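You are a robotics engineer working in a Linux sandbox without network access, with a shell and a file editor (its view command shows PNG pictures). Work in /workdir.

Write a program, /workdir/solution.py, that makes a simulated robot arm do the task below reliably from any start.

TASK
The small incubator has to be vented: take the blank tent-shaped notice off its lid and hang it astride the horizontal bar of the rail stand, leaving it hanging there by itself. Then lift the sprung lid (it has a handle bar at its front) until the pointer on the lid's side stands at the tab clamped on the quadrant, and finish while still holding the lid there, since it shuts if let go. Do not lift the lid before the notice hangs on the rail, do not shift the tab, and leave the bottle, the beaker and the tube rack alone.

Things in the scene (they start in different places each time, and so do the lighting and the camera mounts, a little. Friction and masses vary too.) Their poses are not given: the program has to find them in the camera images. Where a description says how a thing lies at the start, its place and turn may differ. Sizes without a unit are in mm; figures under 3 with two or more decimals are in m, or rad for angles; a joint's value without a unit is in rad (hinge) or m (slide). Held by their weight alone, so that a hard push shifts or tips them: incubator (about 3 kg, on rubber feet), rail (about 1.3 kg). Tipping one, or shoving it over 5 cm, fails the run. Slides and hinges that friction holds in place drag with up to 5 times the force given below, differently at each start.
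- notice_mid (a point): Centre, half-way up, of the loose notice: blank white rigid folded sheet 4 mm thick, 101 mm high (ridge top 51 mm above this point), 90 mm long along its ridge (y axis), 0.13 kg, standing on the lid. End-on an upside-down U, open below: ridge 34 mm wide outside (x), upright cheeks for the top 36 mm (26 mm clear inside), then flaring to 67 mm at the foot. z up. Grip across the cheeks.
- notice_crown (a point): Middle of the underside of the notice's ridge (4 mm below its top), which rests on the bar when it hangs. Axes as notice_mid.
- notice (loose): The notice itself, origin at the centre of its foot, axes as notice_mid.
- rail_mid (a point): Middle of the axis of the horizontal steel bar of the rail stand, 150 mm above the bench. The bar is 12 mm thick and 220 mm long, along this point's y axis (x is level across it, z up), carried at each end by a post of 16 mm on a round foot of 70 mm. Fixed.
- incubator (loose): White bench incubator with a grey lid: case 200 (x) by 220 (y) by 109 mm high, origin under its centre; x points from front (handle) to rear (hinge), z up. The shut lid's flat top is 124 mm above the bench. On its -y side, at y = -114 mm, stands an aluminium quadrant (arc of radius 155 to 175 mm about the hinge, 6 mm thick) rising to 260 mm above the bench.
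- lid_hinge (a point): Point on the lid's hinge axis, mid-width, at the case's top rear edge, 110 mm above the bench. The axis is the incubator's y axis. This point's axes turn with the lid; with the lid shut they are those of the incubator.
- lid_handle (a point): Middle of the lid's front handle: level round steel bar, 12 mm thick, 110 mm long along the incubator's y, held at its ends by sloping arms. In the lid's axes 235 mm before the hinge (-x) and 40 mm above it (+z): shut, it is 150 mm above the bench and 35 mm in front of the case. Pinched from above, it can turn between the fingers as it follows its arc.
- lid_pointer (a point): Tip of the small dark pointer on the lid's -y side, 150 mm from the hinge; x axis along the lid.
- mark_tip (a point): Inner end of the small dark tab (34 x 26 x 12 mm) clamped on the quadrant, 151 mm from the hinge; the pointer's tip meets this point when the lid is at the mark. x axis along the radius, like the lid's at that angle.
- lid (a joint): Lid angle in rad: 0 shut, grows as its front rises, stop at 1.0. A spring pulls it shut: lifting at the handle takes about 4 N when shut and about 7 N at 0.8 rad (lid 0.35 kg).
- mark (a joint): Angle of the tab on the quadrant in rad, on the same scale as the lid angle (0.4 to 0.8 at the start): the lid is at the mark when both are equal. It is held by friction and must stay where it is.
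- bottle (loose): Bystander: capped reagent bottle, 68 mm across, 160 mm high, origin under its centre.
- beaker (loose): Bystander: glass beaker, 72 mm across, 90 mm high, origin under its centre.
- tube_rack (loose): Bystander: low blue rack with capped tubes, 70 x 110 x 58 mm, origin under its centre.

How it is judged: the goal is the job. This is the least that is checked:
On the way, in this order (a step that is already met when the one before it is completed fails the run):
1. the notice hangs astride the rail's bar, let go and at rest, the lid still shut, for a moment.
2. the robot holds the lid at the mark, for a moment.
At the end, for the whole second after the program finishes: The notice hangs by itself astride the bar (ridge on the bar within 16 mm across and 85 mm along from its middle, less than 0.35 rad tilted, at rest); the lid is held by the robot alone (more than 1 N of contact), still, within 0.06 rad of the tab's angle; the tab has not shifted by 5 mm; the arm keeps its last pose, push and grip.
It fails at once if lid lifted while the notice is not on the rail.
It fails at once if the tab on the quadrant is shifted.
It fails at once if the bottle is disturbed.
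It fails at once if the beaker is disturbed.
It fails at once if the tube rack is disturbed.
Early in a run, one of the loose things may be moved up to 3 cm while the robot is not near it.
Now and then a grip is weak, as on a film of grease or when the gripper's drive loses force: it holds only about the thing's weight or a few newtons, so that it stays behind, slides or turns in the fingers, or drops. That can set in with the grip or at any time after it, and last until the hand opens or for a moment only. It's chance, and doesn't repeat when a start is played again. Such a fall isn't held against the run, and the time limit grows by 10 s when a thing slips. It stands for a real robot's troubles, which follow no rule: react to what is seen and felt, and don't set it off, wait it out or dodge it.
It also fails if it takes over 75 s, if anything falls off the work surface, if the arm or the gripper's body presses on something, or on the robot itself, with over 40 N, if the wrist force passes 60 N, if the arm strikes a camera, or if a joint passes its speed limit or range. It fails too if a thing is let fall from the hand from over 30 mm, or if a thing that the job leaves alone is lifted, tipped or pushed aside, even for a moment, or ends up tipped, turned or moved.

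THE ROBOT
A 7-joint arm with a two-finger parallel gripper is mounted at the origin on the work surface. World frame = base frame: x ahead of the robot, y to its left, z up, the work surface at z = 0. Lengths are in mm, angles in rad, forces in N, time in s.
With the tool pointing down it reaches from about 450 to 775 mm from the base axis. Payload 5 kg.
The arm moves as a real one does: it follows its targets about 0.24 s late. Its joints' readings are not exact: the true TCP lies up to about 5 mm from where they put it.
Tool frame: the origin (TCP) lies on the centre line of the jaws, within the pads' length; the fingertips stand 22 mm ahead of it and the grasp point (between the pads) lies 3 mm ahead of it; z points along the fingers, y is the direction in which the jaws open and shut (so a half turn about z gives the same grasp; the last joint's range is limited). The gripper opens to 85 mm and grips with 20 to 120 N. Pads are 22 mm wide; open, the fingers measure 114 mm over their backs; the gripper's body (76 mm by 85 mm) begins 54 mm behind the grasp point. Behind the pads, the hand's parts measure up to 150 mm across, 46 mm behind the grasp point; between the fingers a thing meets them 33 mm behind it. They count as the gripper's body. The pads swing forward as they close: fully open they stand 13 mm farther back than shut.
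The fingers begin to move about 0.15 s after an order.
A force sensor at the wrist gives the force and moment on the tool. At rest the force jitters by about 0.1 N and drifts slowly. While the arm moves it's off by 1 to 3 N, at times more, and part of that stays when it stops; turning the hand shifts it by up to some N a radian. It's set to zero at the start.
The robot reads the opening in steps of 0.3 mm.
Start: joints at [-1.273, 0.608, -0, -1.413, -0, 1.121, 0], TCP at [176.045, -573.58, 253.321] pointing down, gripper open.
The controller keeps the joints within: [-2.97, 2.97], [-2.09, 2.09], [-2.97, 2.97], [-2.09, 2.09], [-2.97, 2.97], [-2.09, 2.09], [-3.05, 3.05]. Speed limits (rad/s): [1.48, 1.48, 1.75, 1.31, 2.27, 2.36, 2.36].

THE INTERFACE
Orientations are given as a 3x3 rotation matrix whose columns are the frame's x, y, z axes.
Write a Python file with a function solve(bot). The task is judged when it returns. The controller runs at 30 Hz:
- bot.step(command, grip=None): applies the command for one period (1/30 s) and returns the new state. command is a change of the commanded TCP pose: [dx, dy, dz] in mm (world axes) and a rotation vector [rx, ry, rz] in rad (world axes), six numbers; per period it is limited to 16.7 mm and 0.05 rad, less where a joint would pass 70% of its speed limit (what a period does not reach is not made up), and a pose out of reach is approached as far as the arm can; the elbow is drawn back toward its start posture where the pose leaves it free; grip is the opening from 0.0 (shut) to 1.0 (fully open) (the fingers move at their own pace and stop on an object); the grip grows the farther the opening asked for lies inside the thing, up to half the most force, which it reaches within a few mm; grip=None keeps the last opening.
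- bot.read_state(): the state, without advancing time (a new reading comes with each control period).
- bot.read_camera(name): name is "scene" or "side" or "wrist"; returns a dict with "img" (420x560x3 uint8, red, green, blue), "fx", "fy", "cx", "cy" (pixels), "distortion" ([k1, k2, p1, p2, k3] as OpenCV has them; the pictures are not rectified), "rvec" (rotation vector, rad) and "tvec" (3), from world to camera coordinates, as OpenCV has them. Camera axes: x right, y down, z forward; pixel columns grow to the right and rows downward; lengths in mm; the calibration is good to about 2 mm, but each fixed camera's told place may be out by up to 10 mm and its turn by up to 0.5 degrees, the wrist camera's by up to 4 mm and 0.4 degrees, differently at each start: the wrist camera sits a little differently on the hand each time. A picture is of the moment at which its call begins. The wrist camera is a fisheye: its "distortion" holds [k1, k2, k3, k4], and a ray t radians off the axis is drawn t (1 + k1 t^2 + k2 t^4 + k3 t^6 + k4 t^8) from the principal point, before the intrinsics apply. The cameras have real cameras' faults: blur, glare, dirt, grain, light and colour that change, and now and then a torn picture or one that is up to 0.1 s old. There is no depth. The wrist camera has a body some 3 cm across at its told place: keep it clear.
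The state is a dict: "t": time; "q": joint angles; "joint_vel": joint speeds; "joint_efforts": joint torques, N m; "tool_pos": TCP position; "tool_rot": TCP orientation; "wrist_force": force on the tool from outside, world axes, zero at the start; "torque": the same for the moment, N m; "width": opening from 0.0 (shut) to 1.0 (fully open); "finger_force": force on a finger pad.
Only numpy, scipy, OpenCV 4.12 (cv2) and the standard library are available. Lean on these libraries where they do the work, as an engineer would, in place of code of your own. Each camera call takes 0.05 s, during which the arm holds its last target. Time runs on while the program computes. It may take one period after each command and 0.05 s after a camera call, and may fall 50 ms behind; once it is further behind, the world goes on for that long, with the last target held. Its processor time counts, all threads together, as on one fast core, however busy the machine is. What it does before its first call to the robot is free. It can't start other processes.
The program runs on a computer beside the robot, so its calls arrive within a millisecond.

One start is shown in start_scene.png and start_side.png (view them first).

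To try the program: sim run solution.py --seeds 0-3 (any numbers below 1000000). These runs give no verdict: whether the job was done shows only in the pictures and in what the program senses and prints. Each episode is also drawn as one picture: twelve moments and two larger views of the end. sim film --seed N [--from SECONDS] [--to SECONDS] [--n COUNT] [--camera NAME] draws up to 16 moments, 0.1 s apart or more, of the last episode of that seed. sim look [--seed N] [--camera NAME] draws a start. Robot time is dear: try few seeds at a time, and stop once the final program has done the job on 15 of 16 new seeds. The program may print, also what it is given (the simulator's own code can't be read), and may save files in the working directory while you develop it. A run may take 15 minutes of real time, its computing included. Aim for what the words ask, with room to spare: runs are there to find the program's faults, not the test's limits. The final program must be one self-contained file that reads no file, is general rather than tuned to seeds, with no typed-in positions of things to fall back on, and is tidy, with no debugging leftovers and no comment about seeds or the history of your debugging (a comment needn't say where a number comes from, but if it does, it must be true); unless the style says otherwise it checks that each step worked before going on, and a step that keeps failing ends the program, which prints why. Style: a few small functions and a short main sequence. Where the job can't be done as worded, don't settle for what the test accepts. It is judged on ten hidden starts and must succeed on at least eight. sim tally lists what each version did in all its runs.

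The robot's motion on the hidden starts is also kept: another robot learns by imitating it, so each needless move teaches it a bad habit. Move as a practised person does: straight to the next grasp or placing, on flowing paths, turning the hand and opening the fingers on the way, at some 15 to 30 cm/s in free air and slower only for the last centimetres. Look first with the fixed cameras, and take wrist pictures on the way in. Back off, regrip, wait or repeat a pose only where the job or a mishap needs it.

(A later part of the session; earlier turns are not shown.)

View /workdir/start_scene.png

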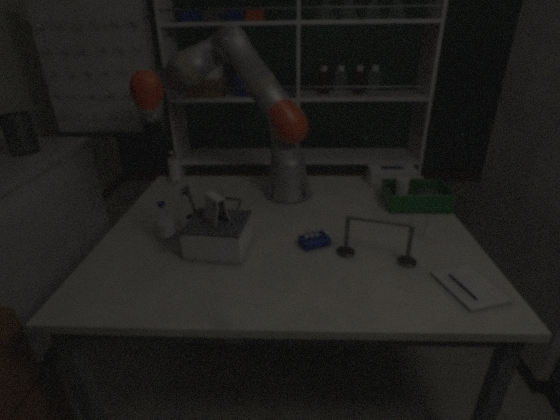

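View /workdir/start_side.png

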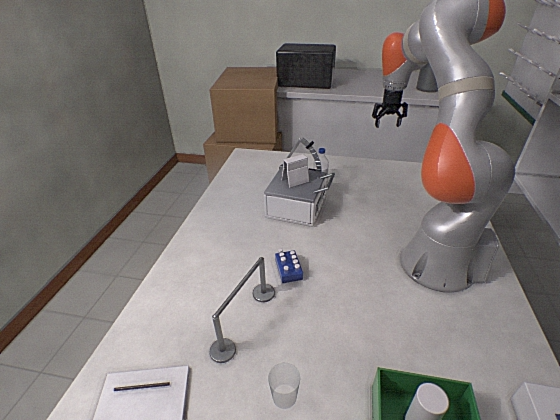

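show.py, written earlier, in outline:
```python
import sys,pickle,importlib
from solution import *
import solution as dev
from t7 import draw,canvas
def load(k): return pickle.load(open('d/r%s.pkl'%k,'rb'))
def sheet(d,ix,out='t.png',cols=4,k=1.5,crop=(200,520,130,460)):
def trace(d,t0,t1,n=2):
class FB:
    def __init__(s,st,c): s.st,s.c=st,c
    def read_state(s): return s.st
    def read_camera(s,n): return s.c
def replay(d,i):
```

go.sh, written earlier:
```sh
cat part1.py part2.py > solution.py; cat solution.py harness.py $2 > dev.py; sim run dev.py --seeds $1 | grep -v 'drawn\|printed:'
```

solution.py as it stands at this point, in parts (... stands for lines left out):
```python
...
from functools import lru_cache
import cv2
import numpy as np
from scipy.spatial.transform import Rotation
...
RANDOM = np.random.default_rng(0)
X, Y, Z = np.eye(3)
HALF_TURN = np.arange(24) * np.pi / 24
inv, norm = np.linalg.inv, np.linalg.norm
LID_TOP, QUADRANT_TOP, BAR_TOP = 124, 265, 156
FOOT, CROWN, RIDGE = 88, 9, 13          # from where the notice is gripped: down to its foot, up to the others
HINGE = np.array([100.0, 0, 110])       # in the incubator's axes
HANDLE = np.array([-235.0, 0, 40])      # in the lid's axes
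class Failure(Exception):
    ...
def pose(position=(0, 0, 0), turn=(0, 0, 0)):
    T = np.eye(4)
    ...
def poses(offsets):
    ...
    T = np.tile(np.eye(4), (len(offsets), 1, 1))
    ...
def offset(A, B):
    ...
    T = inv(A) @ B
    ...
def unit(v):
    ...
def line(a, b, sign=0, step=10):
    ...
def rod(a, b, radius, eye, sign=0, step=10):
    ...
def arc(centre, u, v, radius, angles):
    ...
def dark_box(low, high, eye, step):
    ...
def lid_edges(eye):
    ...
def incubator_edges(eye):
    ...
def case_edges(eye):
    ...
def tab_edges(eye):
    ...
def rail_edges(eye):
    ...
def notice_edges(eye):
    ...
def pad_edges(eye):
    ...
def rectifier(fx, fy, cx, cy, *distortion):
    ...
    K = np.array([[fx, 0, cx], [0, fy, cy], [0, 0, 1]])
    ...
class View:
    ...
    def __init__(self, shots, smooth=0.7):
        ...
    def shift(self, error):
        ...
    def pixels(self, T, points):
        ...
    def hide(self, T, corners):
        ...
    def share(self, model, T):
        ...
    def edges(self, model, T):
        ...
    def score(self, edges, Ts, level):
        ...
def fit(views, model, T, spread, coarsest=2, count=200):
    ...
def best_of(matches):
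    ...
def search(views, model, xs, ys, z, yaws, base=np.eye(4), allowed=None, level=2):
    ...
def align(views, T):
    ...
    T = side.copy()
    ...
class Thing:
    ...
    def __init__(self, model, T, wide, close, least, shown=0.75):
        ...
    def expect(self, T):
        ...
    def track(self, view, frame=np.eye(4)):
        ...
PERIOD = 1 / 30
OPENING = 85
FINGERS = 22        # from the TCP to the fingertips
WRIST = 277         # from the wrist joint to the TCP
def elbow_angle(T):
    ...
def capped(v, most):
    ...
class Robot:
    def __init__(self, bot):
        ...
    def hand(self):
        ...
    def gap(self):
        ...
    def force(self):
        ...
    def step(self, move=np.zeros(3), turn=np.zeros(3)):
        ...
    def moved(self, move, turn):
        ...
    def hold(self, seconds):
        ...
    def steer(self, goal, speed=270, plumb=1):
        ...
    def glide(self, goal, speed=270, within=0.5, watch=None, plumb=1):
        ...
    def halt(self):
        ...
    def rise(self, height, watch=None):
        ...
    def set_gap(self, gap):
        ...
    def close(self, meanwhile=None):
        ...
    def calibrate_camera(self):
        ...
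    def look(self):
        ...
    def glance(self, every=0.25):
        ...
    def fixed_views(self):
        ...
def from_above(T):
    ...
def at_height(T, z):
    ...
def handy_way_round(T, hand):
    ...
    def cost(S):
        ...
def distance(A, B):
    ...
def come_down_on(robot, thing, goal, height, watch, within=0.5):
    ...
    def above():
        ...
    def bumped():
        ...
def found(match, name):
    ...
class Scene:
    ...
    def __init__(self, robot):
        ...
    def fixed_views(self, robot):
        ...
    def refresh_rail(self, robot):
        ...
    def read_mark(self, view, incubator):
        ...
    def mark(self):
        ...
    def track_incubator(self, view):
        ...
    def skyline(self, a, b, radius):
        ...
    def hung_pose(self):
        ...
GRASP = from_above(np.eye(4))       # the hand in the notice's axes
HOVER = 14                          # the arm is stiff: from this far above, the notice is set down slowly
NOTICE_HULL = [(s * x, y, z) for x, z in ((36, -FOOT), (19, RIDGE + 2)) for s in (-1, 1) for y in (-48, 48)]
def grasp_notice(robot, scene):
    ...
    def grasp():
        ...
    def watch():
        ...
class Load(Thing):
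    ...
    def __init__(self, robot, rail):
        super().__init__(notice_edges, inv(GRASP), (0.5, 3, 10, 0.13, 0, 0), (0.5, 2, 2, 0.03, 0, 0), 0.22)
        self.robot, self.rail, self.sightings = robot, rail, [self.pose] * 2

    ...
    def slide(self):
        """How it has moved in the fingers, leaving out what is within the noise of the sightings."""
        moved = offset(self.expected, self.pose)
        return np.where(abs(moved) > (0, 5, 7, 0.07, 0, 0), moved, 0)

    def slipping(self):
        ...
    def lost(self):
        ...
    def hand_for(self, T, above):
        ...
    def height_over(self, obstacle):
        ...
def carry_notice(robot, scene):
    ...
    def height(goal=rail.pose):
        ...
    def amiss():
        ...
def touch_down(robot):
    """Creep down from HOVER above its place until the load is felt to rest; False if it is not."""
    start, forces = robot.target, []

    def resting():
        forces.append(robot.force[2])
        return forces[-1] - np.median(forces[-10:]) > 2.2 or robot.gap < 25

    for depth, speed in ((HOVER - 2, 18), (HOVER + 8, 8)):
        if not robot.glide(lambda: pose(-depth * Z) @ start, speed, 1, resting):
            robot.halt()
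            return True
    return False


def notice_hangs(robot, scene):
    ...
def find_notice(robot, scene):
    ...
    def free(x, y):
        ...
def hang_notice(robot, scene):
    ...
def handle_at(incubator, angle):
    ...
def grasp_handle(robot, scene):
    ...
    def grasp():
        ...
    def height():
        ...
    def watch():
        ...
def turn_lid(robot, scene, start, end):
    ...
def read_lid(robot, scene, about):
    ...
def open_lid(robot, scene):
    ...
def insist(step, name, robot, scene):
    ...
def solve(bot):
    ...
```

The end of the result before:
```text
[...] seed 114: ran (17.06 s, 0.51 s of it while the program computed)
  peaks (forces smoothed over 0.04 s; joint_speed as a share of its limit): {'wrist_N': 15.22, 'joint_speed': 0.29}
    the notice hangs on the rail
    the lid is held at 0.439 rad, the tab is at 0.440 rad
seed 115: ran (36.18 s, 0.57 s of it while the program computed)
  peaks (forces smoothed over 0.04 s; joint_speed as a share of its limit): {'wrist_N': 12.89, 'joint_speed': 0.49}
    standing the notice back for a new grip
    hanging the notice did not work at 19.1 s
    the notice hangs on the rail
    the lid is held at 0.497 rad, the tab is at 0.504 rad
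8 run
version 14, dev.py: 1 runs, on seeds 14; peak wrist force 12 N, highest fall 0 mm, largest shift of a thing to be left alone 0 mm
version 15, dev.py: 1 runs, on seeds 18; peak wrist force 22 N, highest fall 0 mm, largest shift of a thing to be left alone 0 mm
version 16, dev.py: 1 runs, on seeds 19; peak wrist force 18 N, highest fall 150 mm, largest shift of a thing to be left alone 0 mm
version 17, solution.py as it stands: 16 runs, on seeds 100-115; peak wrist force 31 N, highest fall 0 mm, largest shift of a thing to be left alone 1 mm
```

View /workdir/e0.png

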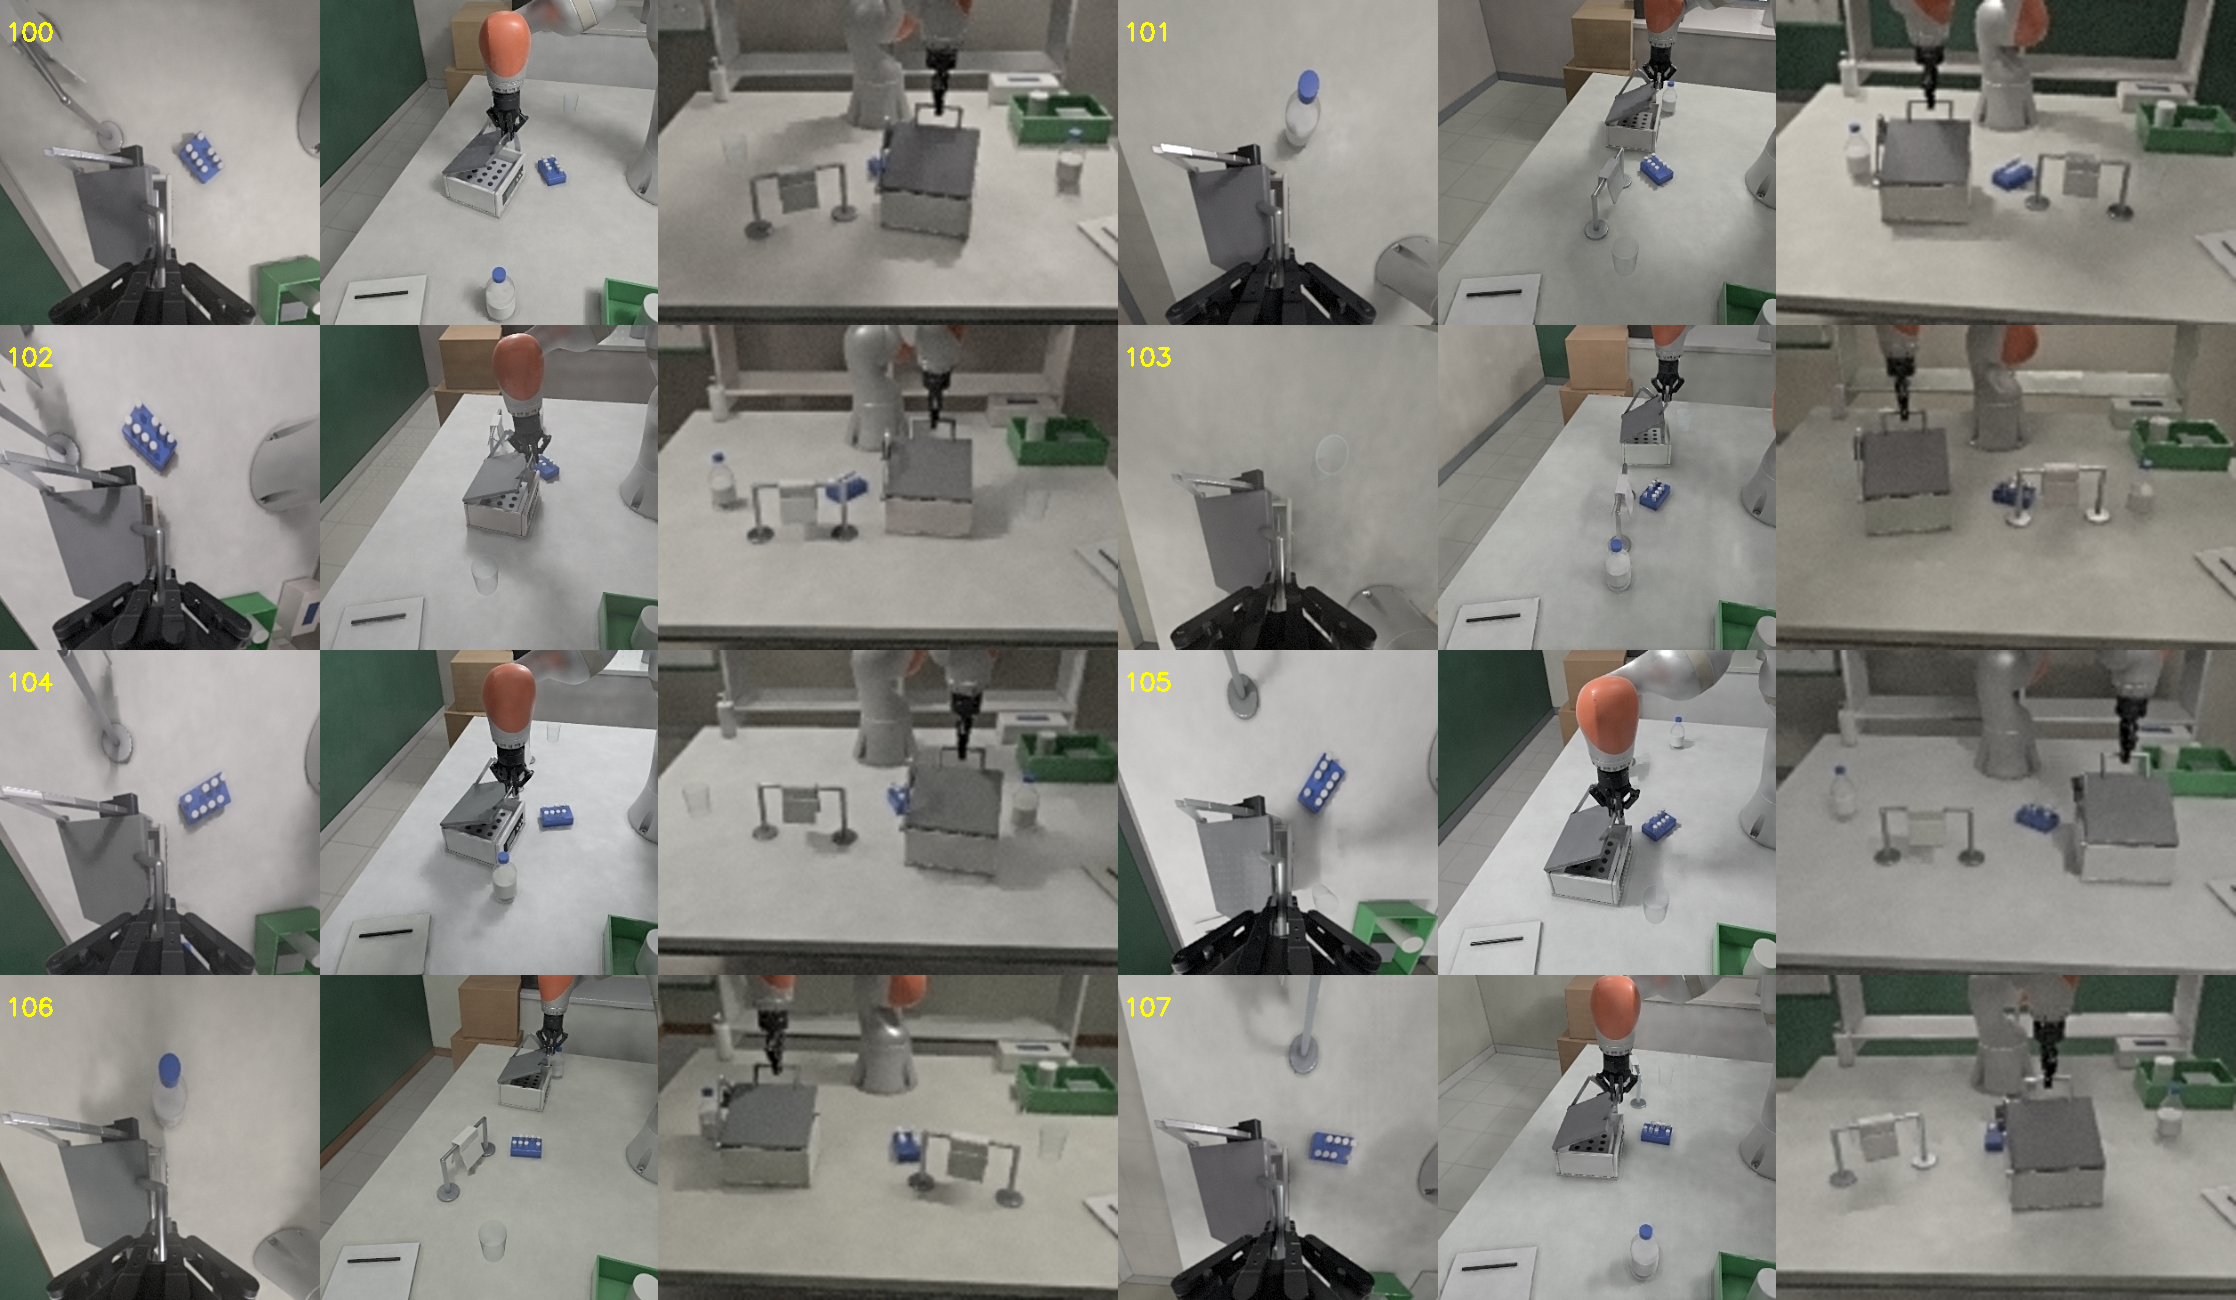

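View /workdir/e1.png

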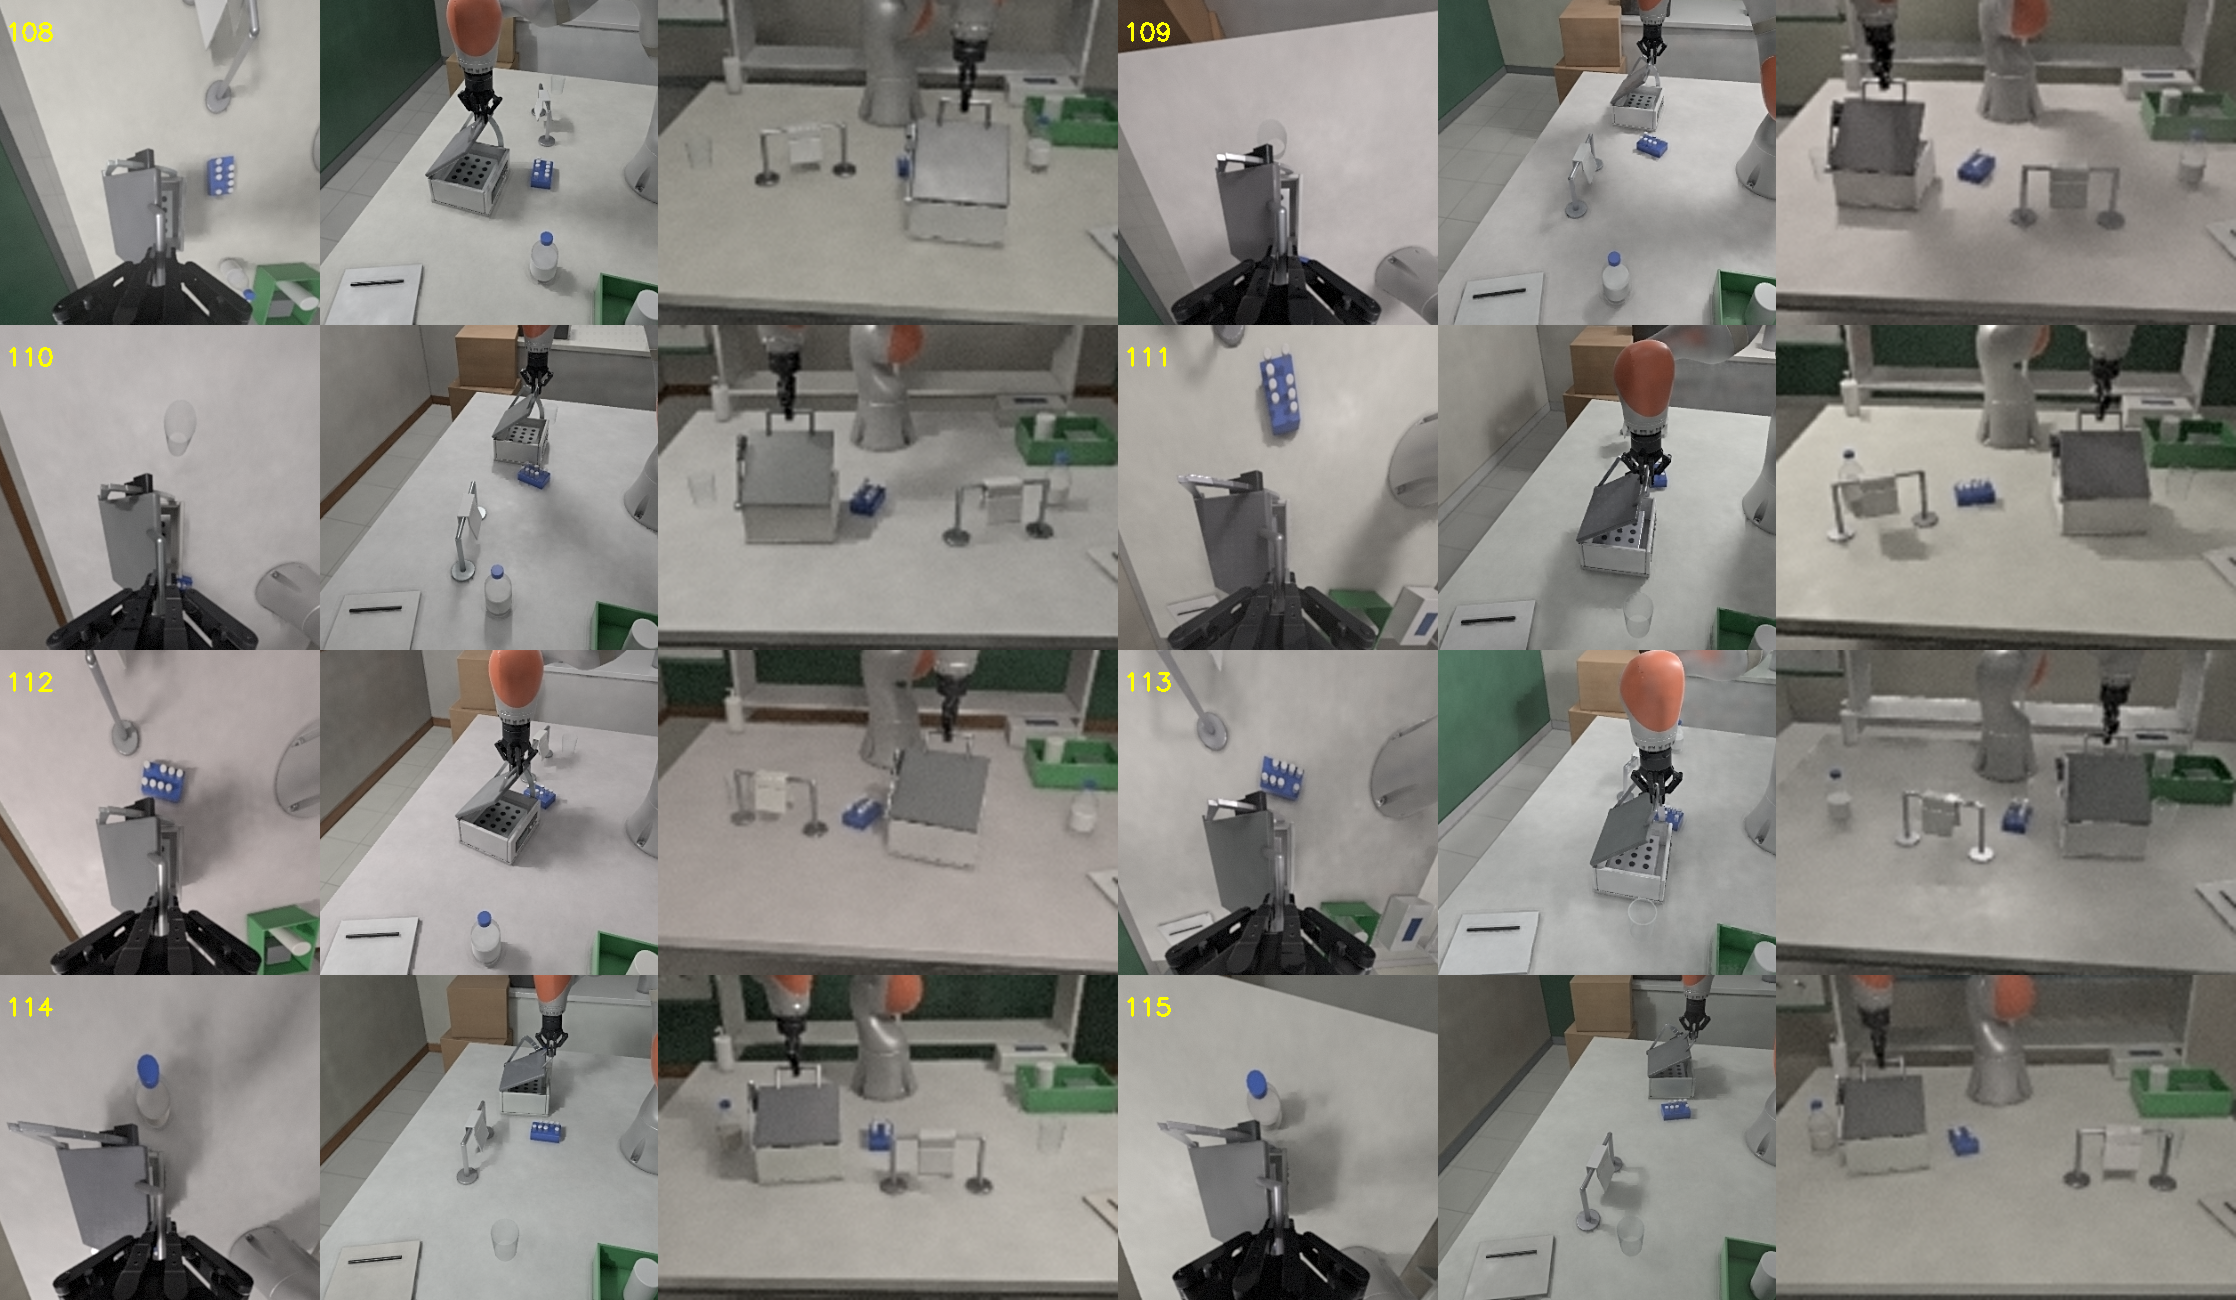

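```bash
cd /workdir; sim tally; sim film --seed 115 --from 4 --to 14 --n 16 --camera wrist
```

```text
versions 1-5: 20 runs
version 6, probe3.py: 1 runs, on seeds 3; peak wrist force 2 N, highest fall 0 mm, largest shift of a thing to be left alone 0 mm
version 7, dev.py: 8 runs, on seeds 6-13; peak wrist force 24 N, highest fall 13 mm, largest shift of a thing to be left alone 1 mm
version 8, dev.py: 1 runs, on seeds 9; peak wrist force 37 N, highest fall 138 mm, largest shift of a thing to be left alone 0 mm
version 9, dev.py: 1 runs, on seeds 12; peak wrist force 61 N, highest fall 3 mm, largest shift of a thing to be left alone 0 mm
version 10, dev.py: 1 runs, on seeds 13; peak wrist force 18 N, highest fall 0 mm, largest shift of a thing to be left alone 0 mm
version 11, probe4.py: 1 runs, on seeds 12; peak wrist force 58 N, highest fall 0 mm, largest shift of a thing to be left alone 0 mm
version 12, dev.py: 8 runs, on seeds 14-21; peak wrist force 27 N, highest fall 1 mm, largest shift of a thing to be left alone 0 mm
version 13, dev.py: 1 runs, on seeds 12; peak wrist force 14 N, highest fall 0 mm, largest shift of a thing to be left alone 0 mm
version 14, dev.py: 1 runs, on seeds 14; peak wrist force 12 N, highest fall 0 mm, largest shift of a thing to be left alone 0 mm
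version 15, dev.py: 1 runs, on seeds 18; peak wrist force 22 N, highest fall 0 mm, largest shift of a thing to be left alone 0 mm
version 16, dev.py: 1 runs, on seeds 19; peak wrist force 18 N, highest fall 150 mm, largest shift of a thing to be left alone 0 mm
version 17, solution.py as it stands: 16 runs, on seeds 100-115; peak wrist force 31 N, highest fall 0 mm, largest shift of a thing to be left alone 1 mm
picture: /workdir/pics/part_2_115.png
```

View /workdir/pics/part_2_115.png

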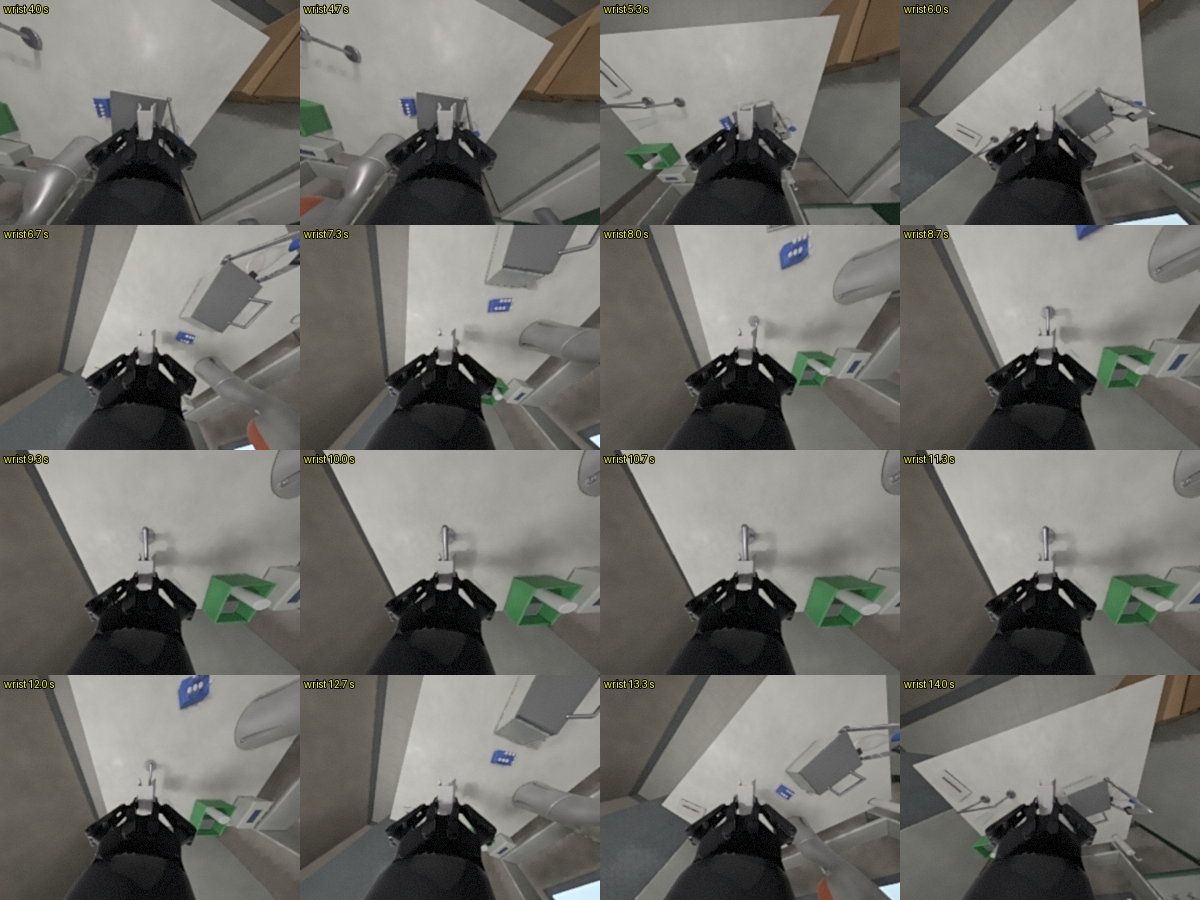

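```bash
cd /workdir; sh go.sh 115; k=$(ls -t d | head -1 | tr -dc 0-9); python3 -c "
from show import *
d=load($k);fits(d,'notice_edges',3.5,12,1);trace(d,9.3,11.6,4)"
```

```text
seed 115: stopped at 35.83 s: the program stopped with an error, or used up its computing time (35.83 s, 0.59 s of it while the program computed)
  peaks (forces smoothed over 0.04 s; joint_speed as a share of its limit): {'wrist_N': 12.7, 'joint_speed': 0.48}
    Traceback (most recent call last):
      File "/workdir/dev.py", line 830, in solve
        _pk.dump(dict(log=b.log,pics=b.pics,fits=_fits),open('d/r%s.pkl'%key,'wb'))
        ~~~~~~~~^^^^^^^^^^^^^^^^^^^^^^^^^^^^^^^^^^^^^^^^^^^^^^^^^^^^^^^^^^^^^^^^^^^
    OSError: [Errno 27] File too large
    closed t4.1 gap 33.0 [-0.46 -0.09 10.82] lag 0.6 q4,7 [-1.48 -0.85]
    grasp True moved [-5.  9.  3.] [-4.  7. -3.] on lid [ 31. -39. 217.] 6
    touch False after 19.5 mm 1.87 s [ 0.34  0.32 -1.47]
    standing the notice back for a new grip
    touch True after 15.5 mm 1.40 s [-0.68  0.98 10.88]
    carry rail [-21.48  -5.81   2.93   0.     0.     0.01] 12
    hanging the notice did not work at 19.0 s
    closed t21.1 gap 33.0 [-0.56  0.77 10.41] lag 0.5 q4,7 [-1.48 -0.94]
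    grasp True moved [0. 0. 1.] [-0.  0.  0.] on lid [ 31. -39. 214.] 4
    touch True after 15.3 mm 1.40 s [-2.04 -1.44 15.18]
    carry rail [-4.67 10.84 -2.54  0.    0.   -0.  ] 5
    hangs True [(0.36, [0.33, 1.54, -2.33, 0.0, 0.01, -0.0])]
    the notice hangs on the rail
    closed t32.8 gap 10.1 [-3.1  -0.21  4.23] lag 0.3 q4,7 [-1.94  0.56]
    lid t34.8 0.497 depth 1.1 mark 0.504 unseen [0.512, 0.5, 0.68, 0.516, 0.496, 0.504] [-2.96 -1.61 -6.23]
    the lid is held at 0.497 rad, the tab is at 0.504 rad
    log 40768
1 run
Traceback (most recent call last):
  File "<string>", line 3, in <module>
    d=load(40768);fits(d,'notice_edges',3.5,12,1);trace(d,9.3,11.6,4)
  File "/workdir/show.py", line 5, in load
    def load(k): return pickle.load(open('d/r%s.pkl'%k,'rb'))
                        ~~~~~~~~~~~^^^^^^^^^^^^^^^^^^^^^^^^^^
_pickle.UnpicklingError: pickle data was truncated
```

```bash
cd /workdir; rm d/r40768.pkl; python3 -c "
from show import *
for k in (23429,6004):
  d=load(k);t=[x[0]['t'] for x in d['log'] if x[0]['width']>.3 and x[0]['finger_force']>20 and x[0]['tool_pos'][2]<160 and x[0]['wrist_force'][2]>2][0];trace(d,t-.75,t+.35,1);print()"
```

```text
11.19 [ 455.9 -297.7  156.4] [  0.   0. -18.] [ 0.4  0.  -1.7] 33.0 60
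11.22 [ 455.8 -297.7  155.7] [  0.   0. -18.] [-0.  -0.  -1.5] 33.0 60
11.26 [ 455.8 -297.7  155. ] [  0.   0. -18.] [ 0.   0.5 -1.4] 33.0 60
11.29 [ 455.8 -297.6  154.4] [  0.   0. -18.] [ 0.8 -0.  -1.7] 33.0 60
11.32 [ 455.8 -297.7  153.8] [  0.   0. -18.] [ 0.8 -0.3 -1.3] 33.0 60
11.36 [ 455.8 -297.6  153.2] [ 0.  0. -8.] [ 0.4 -0.4 -1.5] 33.0 60
11.39 [ 455.9 -297.6  152.6] [ 0.  0. -8.] [ 0.2 -0.3 -2.2] 33.0 60
11.43 [ 455.8 -297.6  151.9] [ 0.  0. -8.] [ 0.3 -0.7 -1.9] 33.0 60
11.46 [ 455.8 -297.6  151.4] [ 0.  0. -8.] [ 0.3 -0.3 -1.5] 33.0 60
11.49 [ 455.8 -297.6  150.9] [ 0.  0. -8.] [ 0.   0.  -1.1] 33.0 60
11.53 [ 455.8 -297.7  150.5] [ 0.  0. -8.] [ 0.   0.2 -1.5] 33.0 60
11.56 [ 455.8 -297.6  150. ] [ 0.  0. -8.] [-0.   0.  -1.2] 33.0 60
11.59 [ 455.8 -297.6  149.6] [ 0.  0. -8.] [ 0.1 -0.1 -1.4] 33.0 60
11.62 [ 455.8 -297.6  149.3] [ 0.  0. -8.] [-0.  -0.5 -1.7] 33.0 60
11.66 [ 455.8 -297.6  148.9] [ 0.  0. -8.] [-0.  -0.7 -1.5] 33.0 60
11.69 [ 455.8 -297.6  148.6] [ 0.  0. -8.] [ 0.1 -0.2 -1.6] 33.0 60
11.72 [ 455.8 -297.7  148.3] [ 0.  0. -8.] [ 0.2 -0.3 -1.4] 33.0 60
11.76 [ 455.8 -297.6  148. ] [ 0.  0. -8.] [ 0.5  0.1 -1.4] 33.0 60
11.79 [ 455.8 -297.6  147.7] [ 0.  0. -8.] [ 0.6 -0.1 -1.3] 33.0 60
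11.82 [ 455.8 -297.6  147.4] [ 0.  0. -8.] [ 0.6 -0.3 -1.6] 33.0 60
11.86 [ 455.8 -297.6  147.2] [ 0.  0. -8.] [ 0.5 -0.1 -1.1] 33.0 60
11.89 [ 455.9 -297.6  146.9] [ 0.  0. -8.] [ 0.9 -0.  -0.3] 33.0 60
11.93 [ 455.9 -297.7  146.7] [ 0.  0. -8.] [-2.5  2.6 15.3] 33.0 62
11.96 [ 455.9 -297.7  146.6] [ 0.1 -0.4 57.3] [-4.6  4.1 23.4] 33.0 63
11.99 [ 455.9 -297.7  146.6] [-0.  -0.1 -1.3] [-6.   4.9 29.6] 33.0 63
12.03 [ 455.9 -297.7  146.6] [0. 0. 0.] [-5.9  4.8 27.3] 33.0 63
12.06 [ 455.9 -297.7  146.6] [0. 0. 0.] [-5.4  4.3 23.9] 33.0 63
12.09 [ 455.9 -297.7  146.7] [0. 0. 0.] [-3.9  3.7 20.1] 33.0 63
12.12 [ 455.9 -297.7  146.7] [0. 0. 0.] [-3.7  3.3 17.7] 33.0 62
12.16 [ 456.  -297.7  146.7] [0. 0. 0.] [ 1.1 -0.3  0.4] 34.5 0
12.19 [ 455.9 -297.7  146.5] [0. 0. 0.] [ 0.4 -0.   0.3] 38.9 0
12.22 [ 455.9 -297.7  146.5] [0. 0. 0.] [ 0.5 -0.2  0.5] 43.8 0
12.26 [ 455.9 -297.7  146.5] [0. 0. 0.] [0.4 0.2 0.7] 48.7 0

11.90 [ 508.7 -309.4  154.8] [  0.   0. -18.] [ 0.  -0.3 -1.4] 33.3 60
11.93 [ 508.7 -309.4  154.1] [  0.   0. -18.] [ 0.2 -0.5 -1.2] 33.3 60
11.97 [ 508.7 -309.4  153.5] [  0.   0. -18.] [ 0.1 -0.3 -0.4] 33.3 60
12.00 [ 508.7 -309.4  152.8] [ 0.  0. -8.] [ 0.2 -0.1 -0.8] 33.3 60
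12.03 [ 508.7 -309.4  152.2] [ 0.  0. -8.] [ 0.3  0.5 -0.6] 33.3 60
12.07 [ 508.7 -309.4  151.6] [ 0.  0. -8.] [ 0.4  0.1 -0.6] 33.3 60
12.10 [ 508.7 -309.4  151.1] [ 0.  0. -8.] [ 0.4 -0.3 -0.5] 33.3 60
12.13 [ 508.7 -309.4  150.6] [ 0.  0. -8.] [ 0.4 -0.5 -1. ] 33.3 60
12.17 [ 508.7 -309.4  150.1] [ 0.  0. -8.] [ 0.2 -0.2 -1.2] 33.3 60
12.20 [ 508.7 -309.4  149.7] [ 0.  0. -8.] [ 0.2  0.2 -1.4] 33.3 60
12.23 [ 508.7 -309.4  149.4] [ 0.  0. -8.] [ 0.3  0.1 -0.7] 33.3 60
12.27 [ 508.7 -309.4  149. ] [ 0.  0. -8.] [ 0.1  0.  -1. ] 33.3 60
12.30 [ 508.7 -309.4  148.7] [ 0.  0. -8.] [ 0.6 -0.3 -1.1] 33.3 60
12.33 [ 508.7 -309.4  148.3] [ 0.  0. -8.] [ 0.2 -0.4 -1.1] 33.3 60
12.37 [ 508.7 -309.4  148. ] [ 0.  0. -8.] [ 0.2 -0.3 -1.1] 33.3 60
12.40 [ 508.7 -309.4  147.7] [ 0.  0. -8.] [ 0.5 -0.2 -1.3] 33.3 60
12.43 [ 508.7 -309.4  147.4] [ 0.  0. -8.] [ 0.6 -0.4 -1.2] 33.3 60
12.47 [ 508.7 -309.4  147.1] [ 0.  0. -8.] [ 0.6 -0.  -1. ] 33.3 60
12.50 [ 508.7 -309.4  146.8] [ 0.  0. -8.] [ 0.4 -0.2 -0.9] 33.3 60
12.53 [ 508.7 -309.4  146.6] [ 0.  0. -8.] [ 0.5 -0.2 -0.9] 33.3 60
12.57 [ 508.7 -309.4  146.3] [ 0.  0. -8.] [ 0.9 -0.  -0.8] 33.3 60
12.60 [ 508.7 -309.4  146. ] [ 0.  0. -8.] [ 0.6 -0.4 -0.4] 33.3 60
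12.63 [ 508.7 -309.4  145.9] [ 0.  0. -8.] [-2.4  1.5 12.8] 33.3 61
12.67 [ 508.8 -309.5  145.8] [-0.2  0.2 56.9] [-4.1  2.8 19.4] 33.3 62
12.70 [ 508.8 -309.4  145.8] [ 0.4 -0.9 -0.8] [-4.9  3.6 24.2] 33.3 63
12.73 [ 508.9 -309.5  145.8] [0. 0. 0.] [-2.9  2.4 20.6] 33.3 63
12.77 [ 508.9 -309.4  145.8] [0. 0. 0.] [-3.2  2.4 18.2] 33.3 62
12.80 [ 508.9 -309.5  145.8] [0. 0. 0.] [-2.8  2.3 15.6] 33.3 62
12.83 [ 508.8 -309.5  145.9] [0. 0. 0.] [-2.5  1.9 13.5] 33.3 62
12.87 [ 508.9 -309.5  145.8] [0. 0. 0.] [ 0.7 -0.6  0.3] 34.5 0
12.90 [ 508.8 -309.4  145.7] [0. 0. 0.] [ 0.1 -0.3  0. ] 38.9 0
12.93 [ 508.8 -309.4  145.6] [0. 0. 0.] [-0.1 -0.1  0.4] 43.8 0
12.97 [ 508.8 -309.4  145.7] [0. 0. 0.] [ 0.  -0.3  0.3] 48.7 0
```

```bash
cd /workdir; python3 - <<'E'
s=open('part2.py').read()
s=s.replace('''        self.robot, self.rail, self.sightings = robot, rail, [self.pose] * 2
''','''        self.track(robot.look(), robot.hand)
        self.robot, self.rail, self.sightings = robot, rail, [self.pose] * 2
        self.seated = offset(self.expected, self.pose) * (0, 1, 1, 0, 0, 0)
''').replace('''        """How it has moved in the fingers, leaving out what is within the noise of the sightings."""
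        moved = offset(self.expected, self.pose)
''','''        """How it has moved since it was gripped, leaving out what is within the noise of the sightings."""
        moved = offset(self.expected, self.pose) - self.seated
''').replace("((HOVER - 2, 18), (HOVER + 8, 8))","((HOVER - 3, 12), (HOVER + 13, 8))")
open('part2.py','w').write(s)
E
cat part1.py part2.py > solution.py; sim run solution.py --seeds 115 | grep -v 'drawn\|printed:'; sim run solution.py --seeds 200-207 | grep -v 'drawn\|printed:'
```

```text
seed 115: ran (19.36 s, 0.61 s of it while the program computed)
  peaks (forces smoothed over 0.04 s; joint_speed as a share of its limit): {'wrist_N': 13.01, 'joint_speed': 0.47}
    the notice hangs on the rail
    the lid is held at 0.501 rad, the tab is at 0.508 rad
1 run
seed 200: ran (20.32 s, 0.53 s of it while the program computed)
  peaks (forces smoothed over 0.04 s; joint_speed as a share of its limit): {'wrist_N': 17.69, 'joint_speed': 0.3}
    the notice hangs on the rail
    the lid is held at 0.743 rad, the tab is at 0.756 rad
seed 201: ran (20.19 s, 0.47 s of it while the program computed)
  peaks (forces smoothed over 0.04 s; joint_speed as a share of its limit): {'wrist_N': 21.73, 'joint_speed': 0.3}
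    the notice hangs on the rail
    the lid is held at 0.600 rad, the tab is at 0.604 rad
seed 202: ran (21.77 s, 0.55 s of it while the program computed)
  peaks (forces smoothed over 0.04 s; joint_speed as a share of its limit): {'wrist_N': 18.34, 'joint_speed': 0.3}
    the notice hangs on the rail
    the lid is held at 0.595 rad, the tab is at 0.596 rad
seed 203: ran (20.34 s, 0.51 s of it while the program computed)
  peaks (forces smoothed over 0.04 s; joint_speed as a share of its limit): {'wrist_N': 18.61, 'joint_speed': 0.3}
    the notice hangs on the rail
    the lid is held at 0.682 rad, the tab is at 0.696 rad
seed 204: ran (22.49 s, 0.53 s of it while the program computed)
  peaks (forces smoothed over 0.04 s; joint_speed as a share of its limit): {'wrist_N': 23.71, 'joint_speed': 0.29}
    the notice hangs on the rail
    the lid is held at 0.681 rad, the tab is at 0.684 rad
seed 205: ran (20.9 s, 0.53 s of it while the program computed)
  peaks (forces smoothed over 0.04 s; joint_speed as a share of its limit): {'wrist_N': 13.28, 'joint_speed': 0.31}
    the notice hangs on the rail
    the lid is held at 0.512 rad, the tab is at 0.520 rad
seed 206: ran (19.27 s, 0.49 s of it while the program computed)
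  peaks (forces smoothed over 0.04 s; joint_speed as a share of its limit): {'wrist_N': 14.04, 'joint_speed': 0.4}
    the notice hangs on the rail
    the lid is held at 0.503 rad, the tab is at 0.516 rad
seed 207: ran (20.92 s, 0.53 s of it while the program computed)
  peaks (forces smoothed over 0.04 s; joint_speed as a share of its limit): {'wrist_N': 12.43, 'joint_speed': 0.31}
    the notice hangs on the rail
    the lid is held at 0.581 rad, the tab is at 0.588 rad
8 run
```

```bash
cd /workdir; sim run solution.py --seeds 208-215 | grep -v 'drawn\|printed:'; sim tally | tail -2; python3 -c "
import cv2,glob,numpy as np
T=[]
for s in range(200,216):
    im=cv2.imread(glob.glob('pics/film_*_%d.png'%s)[0]);t=np.hstack([im[760:1000,140:400],cv2.resize(im[510:630,970:1140],(340,240),interpolation=cv2.INTER_CUBIC)])
    cv2.putText(t,str(s),(5,25),0,.7,(0,255,255),2);T.append(t)
T+=[T[0]*0]*2
cv2.imwrite('e0.png',np.vstack([np.hstack(T[i:i+3]) for i in range(0,18,3)]))"
```

View /workdir/e0.png

```text
seed 208: ran (30.07 s, 0.53 s of it while the program computed)
  peaks (forces smoothed over 0.04 s; joint_speed as a share of its limit): {'wrist_N': 17.03, 'joint_speed': 0.28}
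    the notice hangs on the rail
    lowering the lid for a new grip
    holding the lid at the mark did not work at 24.2 s
    the lid is held at 0.772 rad, the tab is at 0.776 rad
seed 209: ran (17.59 s, 0.46 s of it while the program computed)
  peaks (forces smoothed over 0.04 s; joint_speed as a share of its limit): {'wrist_N': 13.89, 'joint_speed': 0.43}
    the notice hangs on the rail
    the lid is held at 0.657 rad, the tab is at 0.676 rad
seed 210: ran (18.87 s, 0.53 s of it while the program computed)
  peaks (forces smoothed over 0.04 s; joint_speed as a share of its limit): {'wrist_N': 19.47, 'joint_speed': 0.31}
    the notice hangs on the rail
    the lid is held at 0.717 rad, the tab is at 0.724 rad
seed 211: ran (19.07 s, 0.56 s of it while the program computed)
  peaks (forces smoothed over 0.04 s; joint_speed as a share of its limit): {'wrist_N': 16.8, 'joint_speed': 0.29}
    the notice hangs on the rail
    the lid is held at 0.493 rad, the tab is at 0.508 rad
seed 212: ran (32.67 s, 0.5 s of it while the program computed)
  peaks (forces smoothed over 0.04 s; joint_speed as a share of its limit): {'wrist_N': 17.09, 'joint_speed': 0.28}
    standing the notice back for a new grip
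    hanging the notice did not work at 10.3 s
    standing the notice back for a new grip
    hanging the notice did not work at 17.6 s
    the notice hangs on the rail
    the lid is held at 0.484 rad, the tab is at 0.488 rad
seed 213: ran (17.88 s, 0.5 s of it while the program computed)
  peaks (forces smoothed over 0.04 s; joint_speed as a share of its limit): {'wrist_N': 16.97, 'joint_speed': 0.45}
    the notice hangs on the rail
    the lid is held at 0.748 rad, the tab is at 0.760 rad
seed 214: ran (20.64 s, 0.44 s of it while the program computed)
  peaks (forces smoothed over 0.04 s; joint_speed as a share of its limit): {'wrist_N': 16.42, 'joint_speed': 0.29}
    the notice hangs on the rail
    the lid is held at 0.580 rad, the tab is at 0.584 rad
seed 215: ran (22.56 s, 0.47 s of it while the program computed)
  peaks (forces smoothed over 0.04 s; joint_speed as a share of its limit): {'wrist_N': 14.84, 'joint_speed': 0.28}
    the notice hangs on the rail
    the lid is held at 0.424 rad, the tab is at 0.434 rad
8 run
version 18, dev.py: 1 runs, on seeds 115; peak wrist force 13 N, highest fall 0 mm, largest shift of a thing to be left alone 0 mm
version 19, solution.py as it stands: 17 runs, on seeds 115,200-215; peak wrist force 24 N, highest fall 0 mm, largest shift of a thing to be left alone 8 mm
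```

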